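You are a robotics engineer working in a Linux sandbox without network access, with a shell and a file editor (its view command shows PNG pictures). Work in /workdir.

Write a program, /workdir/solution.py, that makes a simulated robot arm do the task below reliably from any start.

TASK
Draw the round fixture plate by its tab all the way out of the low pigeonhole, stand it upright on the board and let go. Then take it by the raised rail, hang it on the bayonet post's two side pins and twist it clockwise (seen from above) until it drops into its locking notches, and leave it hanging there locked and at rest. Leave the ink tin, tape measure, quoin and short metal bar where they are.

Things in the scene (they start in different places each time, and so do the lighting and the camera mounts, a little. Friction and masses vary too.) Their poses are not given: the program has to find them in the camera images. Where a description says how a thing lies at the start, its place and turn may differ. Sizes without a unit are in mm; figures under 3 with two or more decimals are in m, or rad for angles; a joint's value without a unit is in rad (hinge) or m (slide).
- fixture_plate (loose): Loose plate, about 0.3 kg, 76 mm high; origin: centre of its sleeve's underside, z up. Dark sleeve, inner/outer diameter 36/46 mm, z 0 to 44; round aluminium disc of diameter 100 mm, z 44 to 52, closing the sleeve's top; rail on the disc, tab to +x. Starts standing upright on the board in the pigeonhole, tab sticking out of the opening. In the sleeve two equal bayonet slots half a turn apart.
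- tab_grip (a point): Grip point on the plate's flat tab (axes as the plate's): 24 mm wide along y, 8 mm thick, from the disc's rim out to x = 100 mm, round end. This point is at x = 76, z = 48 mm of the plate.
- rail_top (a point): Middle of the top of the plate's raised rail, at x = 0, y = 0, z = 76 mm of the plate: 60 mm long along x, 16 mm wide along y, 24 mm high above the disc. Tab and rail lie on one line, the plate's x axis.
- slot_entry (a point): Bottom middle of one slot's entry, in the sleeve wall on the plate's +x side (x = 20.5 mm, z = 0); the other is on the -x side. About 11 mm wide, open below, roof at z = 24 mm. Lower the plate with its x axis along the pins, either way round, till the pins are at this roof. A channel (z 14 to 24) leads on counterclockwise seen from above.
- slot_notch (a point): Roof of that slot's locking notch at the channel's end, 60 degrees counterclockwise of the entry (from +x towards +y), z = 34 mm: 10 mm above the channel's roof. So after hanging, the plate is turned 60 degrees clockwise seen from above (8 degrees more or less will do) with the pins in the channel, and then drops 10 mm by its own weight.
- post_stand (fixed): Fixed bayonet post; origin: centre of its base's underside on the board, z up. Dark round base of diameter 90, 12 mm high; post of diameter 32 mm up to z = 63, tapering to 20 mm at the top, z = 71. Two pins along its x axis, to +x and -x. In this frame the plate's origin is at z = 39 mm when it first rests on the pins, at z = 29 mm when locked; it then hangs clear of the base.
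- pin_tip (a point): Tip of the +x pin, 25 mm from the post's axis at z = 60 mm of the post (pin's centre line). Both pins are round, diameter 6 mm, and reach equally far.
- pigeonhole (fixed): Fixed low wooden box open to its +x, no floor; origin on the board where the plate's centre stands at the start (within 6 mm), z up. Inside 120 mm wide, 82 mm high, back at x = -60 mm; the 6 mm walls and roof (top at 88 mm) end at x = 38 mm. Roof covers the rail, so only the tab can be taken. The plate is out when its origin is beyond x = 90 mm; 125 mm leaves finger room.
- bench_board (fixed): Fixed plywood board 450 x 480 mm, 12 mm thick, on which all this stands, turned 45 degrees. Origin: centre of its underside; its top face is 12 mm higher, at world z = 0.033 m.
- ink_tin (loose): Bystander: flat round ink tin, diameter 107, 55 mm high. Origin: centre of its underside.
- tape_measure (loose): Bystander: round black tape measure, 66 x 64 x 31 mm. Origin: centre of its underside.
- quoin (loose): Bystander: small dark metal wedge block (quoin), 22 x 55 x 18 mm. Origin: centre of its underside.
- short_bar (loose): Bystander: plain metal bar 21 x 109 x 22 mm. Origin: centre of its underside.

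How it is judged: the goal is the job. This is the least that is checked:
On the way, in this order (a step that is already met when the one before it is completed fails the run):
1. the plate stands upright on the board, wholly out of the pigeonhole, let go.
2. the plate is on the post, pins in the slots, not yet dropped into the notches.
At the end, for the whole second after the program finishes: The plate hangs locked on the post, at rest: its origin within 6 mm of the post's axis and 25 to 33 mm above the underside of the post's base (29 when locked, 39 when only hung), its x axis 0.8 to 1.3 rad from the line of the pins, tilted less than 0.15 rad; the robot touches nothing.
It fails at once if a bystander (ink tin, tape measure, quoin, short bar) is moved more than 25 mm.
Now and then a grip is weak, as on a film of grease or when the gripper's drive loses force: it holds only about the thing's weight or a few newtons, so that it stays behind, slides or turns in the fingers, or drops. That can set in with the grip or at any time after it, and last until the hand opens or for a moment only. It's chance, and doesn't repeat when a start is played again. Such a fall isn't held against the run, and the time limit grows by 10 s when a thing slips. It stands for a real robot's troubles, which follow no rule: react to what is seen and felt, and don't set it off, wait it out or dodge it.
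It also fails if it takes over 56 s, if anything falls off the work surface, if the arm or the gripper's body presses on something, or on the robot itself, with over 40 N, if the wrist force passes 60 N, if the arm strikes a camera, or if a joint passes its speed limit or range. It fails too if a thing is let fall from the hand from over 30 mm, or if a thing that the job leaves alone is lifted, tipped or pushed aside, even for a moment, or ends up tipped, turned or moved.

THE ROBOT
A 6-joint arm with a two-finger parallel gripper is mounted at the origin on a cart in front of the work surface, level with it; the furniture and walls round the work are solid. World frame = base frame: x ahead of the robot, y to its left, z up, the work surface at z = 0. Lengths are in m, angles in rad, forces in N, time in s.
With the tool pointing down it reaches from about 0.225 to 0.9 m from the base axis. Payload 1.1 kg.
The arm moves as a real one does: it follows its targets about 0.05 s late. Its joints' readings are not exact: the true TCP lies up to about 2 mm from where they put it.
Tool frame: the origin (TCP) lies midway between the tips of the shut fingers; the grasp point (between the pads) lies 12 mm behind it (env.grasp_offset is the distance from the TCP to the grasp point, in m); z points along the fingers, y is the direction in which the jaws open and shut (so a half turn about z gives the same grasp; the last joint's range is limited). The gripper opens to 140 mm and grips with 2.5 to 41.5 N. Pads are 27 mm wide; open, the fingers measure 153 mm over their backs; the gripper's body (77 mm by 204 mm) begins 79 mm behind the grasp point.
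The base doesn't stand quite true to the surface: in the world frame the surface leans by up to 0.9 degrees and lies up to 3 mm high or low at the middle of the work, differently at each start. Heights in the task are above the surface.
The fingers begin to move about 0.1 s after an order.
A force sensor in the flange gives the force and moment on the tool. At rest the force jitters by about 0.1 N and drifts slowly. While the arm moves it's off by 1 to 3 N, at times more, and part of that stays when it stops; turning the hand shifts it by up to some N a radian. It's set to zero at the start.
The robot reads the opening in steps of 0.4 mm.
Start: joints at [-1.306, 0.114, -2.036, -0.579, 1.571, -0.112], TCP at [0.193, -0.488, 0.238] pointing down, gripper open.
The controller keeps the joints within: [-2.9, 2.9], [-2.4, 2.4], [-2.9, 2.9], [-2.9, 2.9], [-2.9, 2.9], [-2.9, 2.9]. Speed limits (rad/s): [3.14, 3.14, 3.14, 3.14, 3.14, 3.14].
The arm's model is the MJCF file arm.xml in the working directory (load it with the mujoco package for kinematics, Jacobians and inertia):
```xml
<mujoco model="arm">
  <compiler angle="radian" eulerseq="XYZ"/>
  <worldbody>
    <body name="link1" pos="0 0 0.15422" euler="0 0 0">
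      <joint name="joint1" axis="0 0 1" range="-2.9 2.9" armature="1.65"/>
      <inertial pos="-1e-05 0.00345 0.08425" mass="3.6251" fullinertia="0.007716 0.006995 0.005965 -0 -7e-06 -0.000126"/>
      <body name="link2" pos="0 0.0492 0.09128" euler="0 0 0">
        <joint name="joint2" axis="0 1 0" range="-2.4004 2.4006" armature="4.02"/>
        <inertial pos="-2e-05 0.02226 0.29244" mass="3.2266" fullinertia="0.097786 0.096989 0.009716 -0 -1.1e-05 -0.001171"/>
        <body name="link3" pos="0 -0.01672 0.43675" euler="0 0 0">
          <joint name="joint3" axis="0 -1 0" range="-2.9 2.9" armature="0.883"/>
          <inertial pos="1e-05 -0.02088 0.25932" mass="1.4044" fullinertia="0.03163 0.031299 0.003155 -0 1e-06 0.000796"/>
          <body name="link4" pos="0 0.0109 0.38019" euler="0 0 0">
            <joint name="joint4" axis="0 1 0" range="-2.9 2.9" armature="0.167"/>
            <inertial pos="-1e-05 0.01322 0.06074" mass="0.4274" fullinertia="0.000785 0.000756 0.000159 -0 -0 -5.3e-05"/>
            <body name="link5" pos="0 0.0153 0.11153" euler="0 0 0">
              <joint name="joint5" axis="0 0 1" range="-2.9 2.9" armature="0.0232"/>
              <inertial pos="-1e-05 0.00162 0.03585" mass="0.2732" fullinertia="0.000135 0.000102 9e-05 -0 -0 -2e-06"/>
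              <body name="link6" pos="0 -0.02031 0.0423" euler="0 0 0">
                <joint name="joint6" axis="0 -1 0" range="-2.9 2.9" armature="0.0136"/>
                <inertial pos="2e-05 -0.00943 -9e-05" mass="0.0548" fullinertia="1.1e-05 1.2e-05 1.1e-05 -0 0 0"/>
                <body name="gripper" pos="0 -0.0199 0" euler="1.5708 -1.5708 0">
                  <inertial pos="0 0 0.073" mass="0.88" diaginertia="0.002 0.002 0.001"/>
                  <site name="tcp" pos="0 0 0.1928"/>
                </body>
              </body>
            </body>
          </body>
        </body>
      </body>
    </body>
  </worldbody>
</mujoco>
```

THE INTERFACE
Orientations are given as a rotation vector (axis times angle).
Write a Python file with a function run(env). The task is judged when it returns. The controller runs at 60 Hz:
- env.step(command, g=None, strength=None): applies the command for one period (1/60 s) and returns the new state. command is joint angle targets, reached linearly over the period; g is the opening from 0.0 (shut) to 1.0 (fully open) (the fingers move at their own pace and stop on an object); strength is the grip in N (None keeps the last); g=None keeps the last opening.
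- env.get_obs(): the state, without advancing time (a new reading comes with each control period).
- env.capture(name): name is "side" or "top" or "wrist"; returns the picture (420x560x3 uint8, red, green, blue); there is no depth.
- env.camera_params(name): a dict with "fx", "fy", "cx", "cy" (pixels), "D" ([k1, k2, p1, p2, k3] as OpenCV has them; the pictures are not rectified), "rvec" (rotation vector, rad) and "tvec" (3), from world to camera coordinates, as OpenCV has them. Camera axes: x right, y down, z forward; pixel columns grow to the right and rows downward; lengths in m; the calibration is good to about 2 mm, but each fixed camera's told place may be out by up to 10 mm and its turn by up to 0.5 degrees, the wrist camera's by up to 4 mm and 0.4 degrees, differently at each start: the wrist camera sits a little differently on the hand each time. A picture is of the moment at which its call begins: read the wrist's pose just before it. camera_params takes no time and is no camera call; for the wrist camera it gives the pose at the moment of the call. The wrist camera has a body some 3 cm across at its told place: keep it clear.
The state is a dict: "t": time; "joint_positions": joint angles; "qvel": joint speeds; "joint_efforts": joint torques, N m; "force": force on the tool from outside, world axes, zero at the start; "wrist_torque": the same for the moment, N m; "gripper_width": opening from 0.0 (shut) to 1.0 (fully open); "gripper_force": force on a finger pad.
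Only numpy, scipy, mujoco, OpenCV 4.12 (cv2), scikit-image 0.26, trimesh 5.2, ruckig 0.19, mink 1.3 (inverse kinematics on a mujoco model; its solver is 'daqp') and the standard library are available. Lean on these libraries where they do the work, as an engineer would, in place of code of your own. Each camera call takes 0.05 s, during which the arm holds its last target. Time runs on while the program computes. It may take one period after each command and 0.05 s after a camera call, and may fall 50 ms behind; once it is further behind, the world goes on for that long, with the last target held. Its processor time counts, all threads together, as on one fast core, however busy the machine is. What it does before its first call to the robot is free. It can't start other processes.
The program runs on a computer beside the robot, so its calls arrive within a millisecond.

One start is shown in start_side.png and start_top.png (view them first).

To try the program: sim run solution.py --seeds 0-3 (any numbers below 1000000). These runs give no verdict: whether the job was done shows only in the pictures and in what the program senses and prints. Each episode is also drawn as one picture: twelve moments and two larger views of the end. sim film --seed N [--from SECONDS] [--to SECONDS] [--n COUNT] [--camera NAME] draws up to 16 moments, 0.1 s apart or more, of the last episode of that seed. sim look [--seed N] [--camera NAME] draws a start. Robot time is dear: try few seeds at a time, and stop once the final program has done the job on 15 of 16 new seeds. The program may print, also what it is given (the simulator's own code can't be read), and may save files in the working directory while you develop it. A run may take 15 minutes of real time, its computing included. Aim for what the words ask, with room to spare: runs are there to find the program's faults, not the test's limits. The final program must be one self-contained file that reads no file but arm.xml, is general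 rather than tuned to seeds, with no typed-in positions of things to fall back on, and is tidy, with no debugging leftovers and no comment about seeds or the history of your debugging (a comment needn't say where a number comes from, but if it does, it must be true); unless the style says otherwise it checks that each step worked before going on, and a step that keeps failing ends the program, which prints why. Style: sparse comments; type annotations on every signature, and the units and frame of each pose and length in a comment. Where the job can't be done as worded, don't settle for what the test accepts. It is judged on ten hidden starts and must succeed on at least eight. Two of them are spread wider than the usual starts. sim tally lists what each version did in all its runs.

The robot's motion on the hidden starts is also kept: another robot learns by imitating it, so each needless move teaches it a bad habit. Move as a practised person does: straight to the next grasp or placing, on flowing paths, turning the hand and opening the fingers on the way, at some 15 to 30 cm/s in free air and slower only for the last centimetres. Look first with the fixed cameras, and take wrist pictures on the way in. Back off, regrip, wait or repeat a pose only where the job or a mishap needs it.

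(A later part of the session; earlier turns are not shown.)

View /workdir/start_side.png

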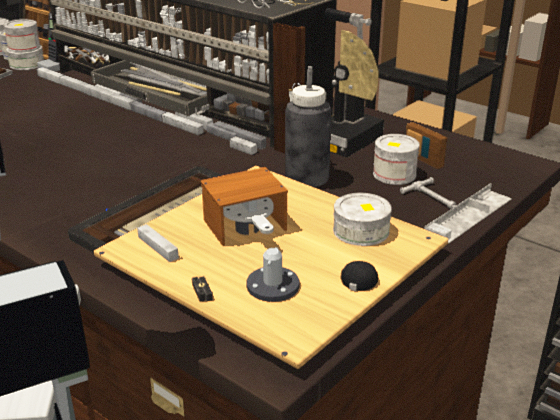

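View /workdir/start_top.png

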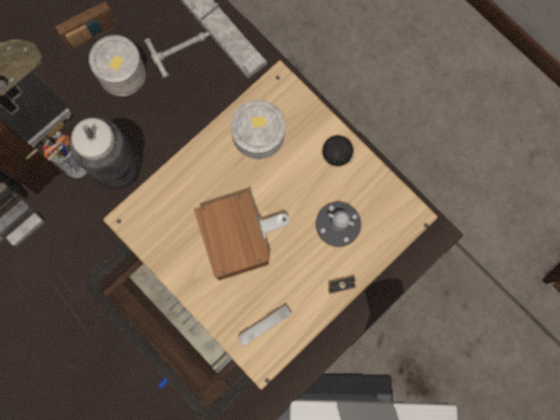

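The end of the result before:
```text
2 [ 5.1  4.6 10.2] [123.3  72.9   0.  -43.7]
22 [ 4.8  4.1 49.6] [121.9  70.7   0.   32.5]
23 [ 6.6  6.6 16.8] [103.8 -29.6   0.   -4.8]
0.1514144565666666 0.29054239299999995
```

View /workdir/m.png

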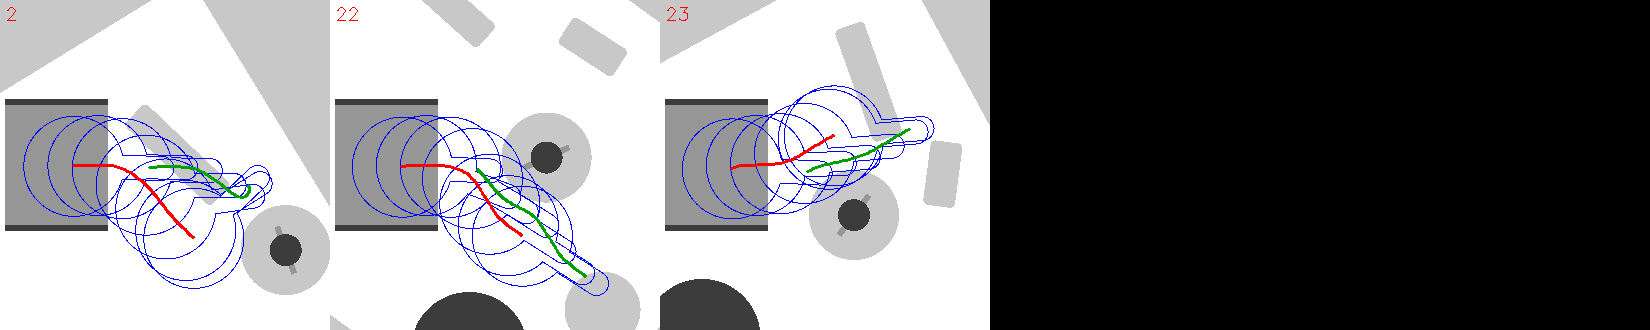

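```bash
cd /workdir; cat > p4.py <<'E'


# ---------------------------------------------------------------- the arm

PERIOD = 1 / 60  # s
STROKE = 0.140  # m, the gripper's full opening
GRIP = 40.0  # N
TOOL_DOWN = np.diag([1.0, -1.0, -1.0])
Stop = Callable[[], bool]


class Arm:
    """Moves the TCP, tool down, along strokes whose ends overlap so that the path flows."""

    def __init__(self, env: Any) -> None:
        self.model = mujoco.MjModel.from_xml_path("arm.xml")
        self.data = mujoco.MjData(self.model)
        self.env, self.state = env, env.get_obs()
        self.joints = np.array(self.state["joint_positions"])
        self.target = self.pose
        self.queue = np.zeros((0, 4))  # change of the target in each coming period
        self.overlap = 0  # periods of the queue that the next stroke may share
        self.opening = STROKE  # m, as ordered
        self.wrench = np.zeros(6)  # N and N m, world axes, smoothed
        self.bias = np.zeros(6)
        self.yielding = False
        self.camera_error = np.zeros(6)

    def tool(self, joints: Array) -> tuple[Array, Array]:
        """The TCP (m) and the tool's axes, world frame."""
        self.data.qpos[:] = joints
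        mujoco.mj_kinematics(self.model, self.data)
        return self.data.site_xpos[0].copy(), self.data.site_xmat[0].reshape(3, 3).copy()

    def solve(self, pose: Pose, joints: Array) -> Array:
        """Joint angles for a pose close to that of `joints`."""
        jacobian = np.zeros((6, 6))
        for _ in range(2):
            tcp, axes = self.tool(joints)
            mujoco.mj_comPos(self.model, self.data)
            mujoco.mj_jacSite(self.model, self.data, jacobian[:3], jacobian[3:], 0)
            twist = Rotation.from_matrix(turn(pose[3]) @ TOOL_DOWN @ axes.T).as_rotvec()
            joints = joints + np.linalg.solve(jacobian, np.append(pose[:3] - tcp, twist))
        return joints

    @property
    def pose(self) -> Pose:
        """The measured pose; its yaw, joint 1 less joint 6, is not wrapped."""
        joints = self.state["joint_positions"]
        return np.append(self.tool(joints)[0], joints[0] - joints[5])

    @property
    def goal(self) -> Pose:
        return self.target + self.queue.sum(0)

    @property
    def width(self) -> float:
        """The measured opening, m."""
        return self.state["gripper_width"] * STROKE

    @property
    def load(self) -> Array:
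        """Force (N) and moment (N m) on the tool since the last tare, world axes."""
        return self.wrench - self.bias

    def tare(self) -> None:
        self.bias = self.wrench.copy()

    @staticmethod
    def can_turn_to(pose: Pose) -> bool:
        return abs(np.arctan2(pose[1], pose[0]) - 0.12 - pose[3]) < 2.75

    def tick(self) -> None:
        if len(self.queue):
            self.target, self.queue = self.target + self.queue[0], self.queue[1:]
        push = np.linalg.norm(self.load[:2])
        if self.yielding and push > 4.0:
            self.target[:2] += self.load[:2] * (1 - 4.0 / push) * 0.001 * PERIOD
        self.joints = self.solve(self.target, self.joints)
        self.state = self.env.step(self.joints, self.opening / STROKE, GRIP)
        self.wrench += 0.4 * (np.append(self.state["force"], self.state["wrist_torque"]) - self.wrench)

    def head(self, path: Sequence[Pose], speed: float, spin: float = 1.6, ramp: float = 0.3) -> None:
        """Queue a stroke through the poses: speed in m/s, spin in rad/s, ramp in s."""
        poses = np.vstack([self.goal, *path])
        legs = np.diff(poses, axis=0)
        spans = np.maximum(np.linalg.norm(legs[:, :3], axis=1) / speed, np.abs(legs[:, 3]) / spin)
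        times = np.append(0.0, np.cumsum(spans + 1e-9))
        ticks = np.linspace(0, times[-1], int(times[-1] / PERIOD) + 2)
        window = np.hanning(round(ramp / PERIOD) + 2)[1:-1]
        steps = np.column_stack([np.convolve(np.diff(np.interp(ticks, times, axis)), window)
                                 for axis in poses.T]) / window.sum()
        begin = max(len(self.queue) - min(self.overlap, len(window) - 1), 0)
        queue = np.vstack([np.zeros((begin, 4)), steps])
        queue[:len(self.queue)] += self.queue
        self.queue, self.overlap = queue, len(window) - 1

    def halt(self) -> None:
        self.queue, self.target = self.queue[:0], self.pose

    def brake(self) -> None:
        self.queue = self.queue[:1] * np.linspace(1, 0, 9)[1:, None] if len(self.queue) else self.queue
        self.overlap = 0

    def follow(self, stop: Stop | None = None, flow: bool = False) -> bool:
        """Run the queue, with `flow` only until the next stroke is due. False if `stop` came first."""
        while len(self.queue) > (self.overlap if flow else 0):
            self.tick()
            if np.linalg.norm(self.load[:3]) > 30.0:
                self.halt()
                return False
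            if stop is not None and stop():
                return False
        return True

    def move(self, pose: Pose, speed: float, stop: Stop | None = None, flow: bool = False) -> bool:
        self.head([pose], speed)
        if not (arrived := self.follow(stop, flow)):
            self.brake()
        return arrived

    def lower(self, z: float, speed: float, force: float = 5.0, flow: bool = False) -> bool:
        """Go down to world height z (m). True if something bore `force` (N) on the way."""
        goal = self.goal
        self.head([np.array([goal[0], goal[1], z, goal[3]])], speed, ramp=0.2)
        if touched := not self.follow(lambda: self.load[2] > force, flow):
            self.halt()
        return touched

    def wait(self, seconds: float, until: Stop | None = None) -> None:
        for _ in range(round(seconds / PERIOD)):
            self.tick()
            if until is not None and until():
                break

    def holds(self, width: float) -> bool:
        return abs(self.width - width) < 0.004

    def grip(self, width: float) -> bool:
        """Shut the fingers. True if they meet on something about `width` (m) wide."""
        self.opening = 0.0
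        self.wait(0.6, lambda: self.state["gripper_force"] > 0.8 * GRIP)
        return self.holds(width)

    def release(self, opening: float) -> None:
        self.opening, self.yielding = opening, False
        self.wait(0.8, lambda: self.width > opening - 0.005)

    def picture(self, name: str) -> View:
        params = self.env.camera_params(name)
        return View(self.env.capture(name), params)

    def calibrate_camera(self) -> None:
        tcp, axes = self.tool(self.state["joint_positions"])
        self.camera_error = calibrate(self.picture("wrist"), tcp, axes, self.width)

    def look(self) -> View:
        tcp, axes = self.tool(self.env.get_obs()["joint_positions"])
        view = self.picture("wrist").moved(self.camera_error)
        view.hidden = hand_mask(view, tcp, axes, self.width)
        return view


# ---------------------------------------------------------------- the job

TAB_WIDTH, RAIL_WIDTH, OPENING = 0.024, 0.016, 0.038  # m
# The TCP in the plate frame (m, m, m, rad); the half turn puts the wrist camera over the disc.
ON_TAB = (TAB_GRIP_X, 0.0, 0.040, np.pi)
ON_RAIL = (0.0, 0.0, DISC_TOP + 0.003, np.pi)
TWIST = np.radians(60)
TRIES = 4


def up(pose: Pose, height: float) -> Pose:
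    return pose + (0, 0, height, 0)


def hand_pose(thing: Pose, offset: Sequence[float], yaw: float, period: float = np.pi) -> Pose:
    """World pose of the TCP at an offset in a thing's frame, turned as near `yaw` as it can be."""
    pose = compose(thing, offset)
    pose[3] = yaw + wrap(pose[3] - yaw, period)
    if not Arm.can_turn_to(pose):
        pose[3] -= np.sign(pose[3]) * np.pi
    return pose


def seen(arm: Arm, name: str, see: Callable[[View], Pose | None], view: View) -> Pose:
    """A thing's pose from the view or, failing that, from new ones a little higher."""
    for _ in range(TRIES):
        if (pose := see(view)) is not None:
            return pose
        arm.brake()
        arm.move(compose(arm.goal, (-0.01, 0.015, 0.015, 0)), 0.15)
        view = arm.look()
    raise Failure(f"cannot make out the {name} with the wrist camera")


def fly_in(arm: Arm, scene: Scene) -> None:
    """Pass over the post to the tab, and make the scene's poses exact on the way."""
    yaw = hand_pose(scene.box, ON_TAB, np.pi / 2, 2 * np.pi)[3]
    rough_post, rough_box = scene.post, scene.box
    before_tab = (0.118, 0.0, 0.118, np.pi)  # pigeonhole frame
    arm.opening = OPENING
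    arm.head([compose(np.append(scene.post[:3], yaw), (-0.055, 0, 0.135, 0))], 0.3, ramp=0.5)
    arm.follow(flow=True)
    arm.head([hand_pose(scene.box, before_tab, yaw)], 0.2, ramp=0.5)
    arm.wait(0.28)
    scene.post = seen(arm, "post", lambda view: see_post(view, rough_post), arm.look())
    shift = (scene.post - rough_post) * (1, 1, 0, 0)

    arm.head([hand_pose(rough_box + shift, before_tab, yaw)], 0.2, ramp=0.5)
    arm.follow(lambda: len(arm.queue) <= 12)
    view = arm.look()
    scene.box = seen(arm, "pigeonhole", lambda v: see_box(v, rough_box + shift), view)
    shift = (shift + (scene.box - rough_box) * (1, 1, 0, 0)) / 2
    scene.board = scene.board + shift
    for thing in scene.bystanders:
        thing.pose = thing.pose + shift
    scene.plate = seen(arm, "tab", lambda v: see_plate(v, scene, scene.box, 0.012, 0.14), view)


def find_plate_again(arm: Arm, scene: Scene, guess: Pose) -> None:
    """After a mishap: let go, rise, and look for the plate round the guess."""
    arm.release(OPENING)
    above = compose(np.append(guess[:3], arm.goal[3]), (-0.05, 0, 0, 0))
    above[2] = scene.box[2] + 0.19
    arm.move(up(arm.goal, max(scene.box[2] + 0.16 - arm.goal[2], 0)), 0.2, flow=True)
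    arm.opening = STROKE
    arm.move(above, 0.25)
    arm.wait(0.8, lambda: arm.width > 0.12)
    guess = np.array([guess[0], guess[1], scene.plate[2], guess[3]])
    scene.plate = seen(arm, "plate standing upright",
                       lambda view: see_plate(view, scene, guess, 0.1, np.pi, 0.002), arm.look())
    arm.opening = OPENING


def reach(arm: Arm, grasp: Pose, hover: float) -> None:
    """Come down on a grasp pose from `hover` m above it."""
    arm.move(up(grasp, hover), 0.2, flow=True)
    if arm.width > OPENING + 0.004:
        arm.wait(0.8, lambda: arm.width < OPENING + 0.004)
    arm.tare()
    if arm.lower(grasp[2], 0.1, force=8.0):
        arm.move(up(arm.goal, 0.002), 0.05)


def set_down(arm: Arm, z: float) -> None:
    """Stand the plate on the board, which it should touch with the TCP at world height z (m)."""
    arm.tare()
    arm.lower(z - 0.003, 0.02, force=3.0)
    arm.release(OPENING)


def is_out(scene: Scene) -> bool:
    place = relative(scene.box, scene.plate)[:2]
    return place[0] > 0.096 and Room(scene).to_lift(place) > 0.002


def draw_out(arm: Arm, scene: Scene) -> None:
    """Draw the plate out by its tab, stand it on the board and let go."""
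    for _ in range(TRIES):
        grasp = hand_pose(scene.plate, ON_TAB, arm.goal[3])
        reach(arm, grasp, 0.04)
        arm.opening = 0.0
        arm.tick()
        path = plan_draw(scene)  # while the fingers shut
        offset = relative(scene.plate, grasp)
        if arm.grip(TAB_WIDTH):
            arm.move(up(grasp, 0.002), 0.05, flow=True)
            arm.tare()
            arm.yielding = True
            poses = np.array([up(compose(pose, offset), 0.002) for pose in path])
            poses[:, 3] += grasp[3] - poses[0, 3]
            arm.head(poses, 0.12, spin=1.0)
            if not arm.follow(lambda: not arm.holds(TAB_WIDTH)):
                print("the tab slipped or the plate caught")
                arm.brake()
            set_down(arm, grasp[2])
        else:
            arm.release(OPENING)
        guess = compose(arm.pose, relative(grasp, scene.plate))
        guess[2] = scene.plate[2]
        if (plate := see_plate(arm.look(), scene, guess, 0.04, 0.21, 0.002)) is not None:
            scene.plate = plate
        else:
            find_plate_again(arm, scene, guess)
        if is_out(scene):
            return
    raise Failure("the plate does not come out of the pigeonhole")


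def hanging_yaw(scene: Scene, grasp: Pose) -> float:
    """The nearest world yaw of the hand that lines the slots up with the pins and lets it twist."""
    room, first = Room(scene), wrap(scene.post[3] - grasp[3], np.pi)
    centre = relative(scene.box, scene.post)[:2]

    def cost(change: float) -> float:
        ends = [np.append(scene.post[:3], grasp[3] + change - t) for t in (0, TWIST + 0.1)]
        tab = scene.plate[3] + change - scene.box[3] - np.linspace(0, TWIST, 8)
        gap = ROOF(centre + 0.088 * np.column_stack([np.cos(tab), np.sin(tab)])).min() - TAB_HALF
        return abs(change) + 10 * (gap < 0.008) + 20 * (not all(map(Arm.can_turn_to, ends)))

    return grasp[3] + min((first, first - np.pi, first + np.pi), key=cost)


def hang_and_lock(arm: Arm, scene: Scene) -> None:
    grasp = hand_pose(scene.plate, ON_RAIL, arm.goal[3])
    arm.move(up(arm.goal, 0.034), 0.15, flow=True)
    reach(arm, grasp, 0.018)
    arm.grip(RAIL_WIDTH)
    arm.look()
    lost = lambda: not arm.holds(RAIL_WIDTH)
    depth = ON_RAIL[2]
    over = np.append(scene.post[:3] + (0, 0, POST_TOP + 0.012 + depth), hanging_yaw(scene, grasp))
    arm.tare()
    print(arm.move(up(grasp, over[2] - grasp[2]), 0.2, lost, True) and arm.move(over, 0.25, lost))
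    arm.look()
    arm.tare()
    arm.yielding = True
    z0 = scene.post[2] + depth
    print(arm.lower(z0 + HUNG_Z + 0.006, 0.05, flow=True) or arm.lower(z0 + HUNG_Z - 0.008, 0.025), arm.pose[2] - z0)
    hung = arm.pose[2]
    arm.move(up(arm.goal, 0.002), 0.03, flow=True)
    arm.head([arm.goal - (0, 0, 0, TWIST)], 0.1, spin=1.0)
    arm.follow()
    print(arm.lower(hung - 0.014, 0.03), arm.pose[2] - z0)
    arm.release(OPENING)
    arm.move(up(arm.goal, 0.07), 0.2)
    arm.look()


def run(env: Any) -> None:
    arm = Arm(env)
    try:
        scene = survey(arm.picture("top"))
        arm.calibrate_camera()
        fly_in(arm, scene)
        draw_out(arm, scene)
        hang_and_lock(arm, scene)
        print("done: the plate hangs locked on the post")
    except Failure as failure:
        print(f"stopped: {failure}")
E
cat > wrap.py <<'E'

import pickle as _pk, sys as _sys
_run=run; _REC=[]; _LOG=[]; _G={}
class _Env:
    def __init__(s,e): s.e=e; s.grasp_offset=e.grasp_offset
    def get_obs(s): return s.e.get_obs()
    def camera_params(s,n): return s.e.camera_params(n)
    def capture(s,n):
        o=s.e.get_obs(); P=s.e.camera_params(n); im=s.e.capture(n); _REC.append((n,im,P,o,_G['arm'].tool(o['joint_positions']))); return im
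    def step(s,q,g=None,st=None):
        f=_sys._getframe(2); names=[]
        while f and f.f_code.co_name!='run': names.append(f.f_code.co_name); f=f.f_back
        if 'FAULT' in globals(): g,st=FAULT(_G,names,g,st)
        o=s.e.step(q,g,st); a=_G['arm']; j=o['joint_positions']
        _LOG.append((np.r_[o['t'],a.target,a.tool(j)[0],j[0]-j[5],o['force'],o['wrist_torque'],o['gripper_width']*140,o['gripper_force'],j],names)); return o
_ai=Arm.__init__
def _i(s,e): _G['arm']=s; _ai(s,e)
Arm.__init__=_i
def _spy(n):
    f=globals()[n]
    def w(*a,**k):
        r=f(*a,**k)
        if n=='survey': _G['scene']=r; _G['id']='%.4f'%r.box[0]; _G['rough']=_pk.dumps((r.box,r.post))
        elif n=='fit': _G['share']=r[1]
        else: print('  %.2f'%_G['arm'].state['t'],n,None if r is None else np.round(np.array(r)*[1e3,1e3,1e3,57.3][-len(r):],1),'%.2f'%_G['share'])
        return r
    globals()[n]=w
for _n in ['survey','fit','see_post','see_box','see_plate','see_held']:
    if _n in globals(): _spy(_n)
def run(env):
    try: _run(_Env(env))
    finally:
        sc=_G['scene']; print('id',_G['id'])
        _pk.dump(dict(rec=_REC,log=_LOG,err=_G['arm'].camera_error,scene=(sc.board,sc.box,sc.plate,sc.post,[b.pose for b in sc.bystanders])),open('d/r_%s.pk'%_G['id'],'wb'))
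E
cat p1.py p2.py p3.py p4.py wrap.py > dev.py; sim run dev.py --seeds 21-22
```

```text
seed 21: ran (16.07 s, 0.47 s of it while the program computed)
  peaks (forces smoothed over 0.04 s; joint_speed as a share of its limit): {'wrist_N': 13.54, 'joint_speed': 0.32}
  printed:
      2.53 see_post [539.4   1.5  33.5  29.5] 1.00
      4.33 see_box [516.1 385.3  36.2 253.5] 1.00
      4.33 see_plate [519.8 384.   36.2 251.2] 0.72
      7.43 see_plate [483.9 266.4  34.1 251.2] 0.93
    True
    True 0.03981315534274055
    True 0.029807996461586467
    done: the plate hangs locked on the post
    id 0.5265
seed 22: ran (14.83 s, 0.2 s of it while the program computed)
  peaks (forces smoothed over 0.04 s; joint_speed as a share of its limit): {'wrist_N': 11.89, 'joint_speed': 0.55}
  printed:
      2.73 see_post [501.7 148.   30.4 102.5] 1.00
      3.27 see_box [484.5 295.3  34.7 275.9] 0.87
      3.27 see_plate [488.1 296.3  34.7 277.6] 0.62
      6.82 see_plate [425.8 165.5  32.1 239.8] 0.81
    True
    True 0.03993972935283485
    True 0.02991293010971524
    done: the plate hangs locked on the post
    id 0.4857
seed 21 drawn, picture: /workdir/pics/film_7_21.png
seed 22 drawn, picture: /workdir/pics/film_7_22.png
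2 run
```

View /workdir/pics/film_7_22.png

```bash
cd /workdir; python3 -c "import matplotlib; print('mpl')"; cat > pl.py <<'E'
import sys,pickle,numpy as np,cv2
def plot(id,t0=0,t1=99,W=1000):
    d=pickle.load(open(f'd/r_{id}.pk','rb')); L=np.array([l[0] for l in d['log']]); L=L[(L[:,0]>t0)&(L[:,0]<t1)]; t=L[:,0]
    v=np.r_[0,np.linalg.norm(np.diff(L[:,5:8],axis=0),axis=1)/np.diff(t)]
    rows=[]
    for n,Y in [('z',L[:,[3,7]]*1e3),('speed',v[:,None]),('yaw',L[:,[4,8]]),('F',L[:,9:12]),('M',L[:,12:15]),('w,gf',L[:,15:17].clip(0,45))]:
        im=np.full((150,W,3),255,np.uint8); lo,hi=Y.min(),Y.max(); X=lambda t:(t-L[0,0])/(L[-1,0]-L[0,0])*(W-1)
        for s in range(int(t[0])+1,int(t[-1])+1): cv2.line(im,(int(X(s)),0),(int(X(s)),149),(225,)*3); cv2.putText(im,str(s),(int(X(s)),146),0,.35,0)
        for y,c in zip(Y.T,[(0,0,255),(0,150,0),(255,0,0)]): cv2.polylines(im,[np.c_[X(t),140-(y-lo)/(hi-lo+1e-9)*130].astype(np.int32)],False,c)
        cv2.putText(im,f'{n} {lo:.2f}..{hi:.2f}',(3,12),0,.45,0); im[-1]=0; rows.append(im)
    return np.vstack(rows)
if __name__=='__main__':
    cv2.imwrite('m.png',np.hstack([plot(a.split(',')[0],*map(float,a.split(',')[1:])) for a in sys.argv[1:]]))
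E
python3 pl.py 0.5265 0.4857; python3 -c "
import cv2,numpy as np,pickle
cv2.imwrite('m0.png',np.vstack([np.hstack([r[1][...,::-1] for r in pickle.load(open(f'd/r_{i}.pk','rb'))['rec'][4:]]) for i in ('0.5265','0.4857')]))"
```

View /workdir/m.png

View /workdir/m0.png

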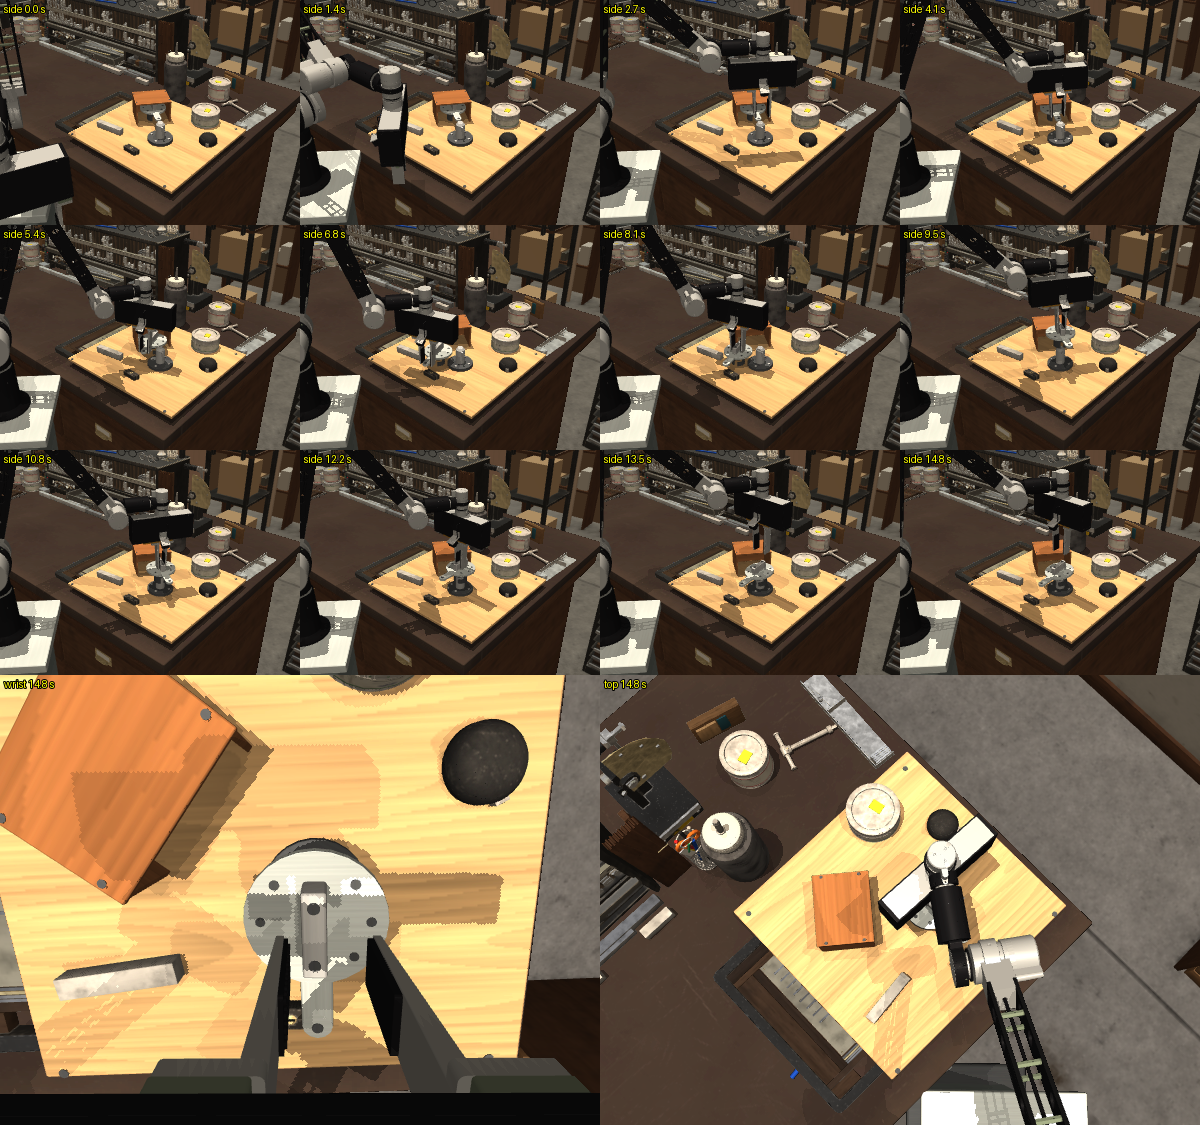

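```text
Traceback (most recent call last):
  File "<string>", line 1, in <module>
    import matplotlib; print('mpl')
    ^^^^^^^^^^^^^^^^^
ModuleNotFoundError: No module named 'matplotlib'
```

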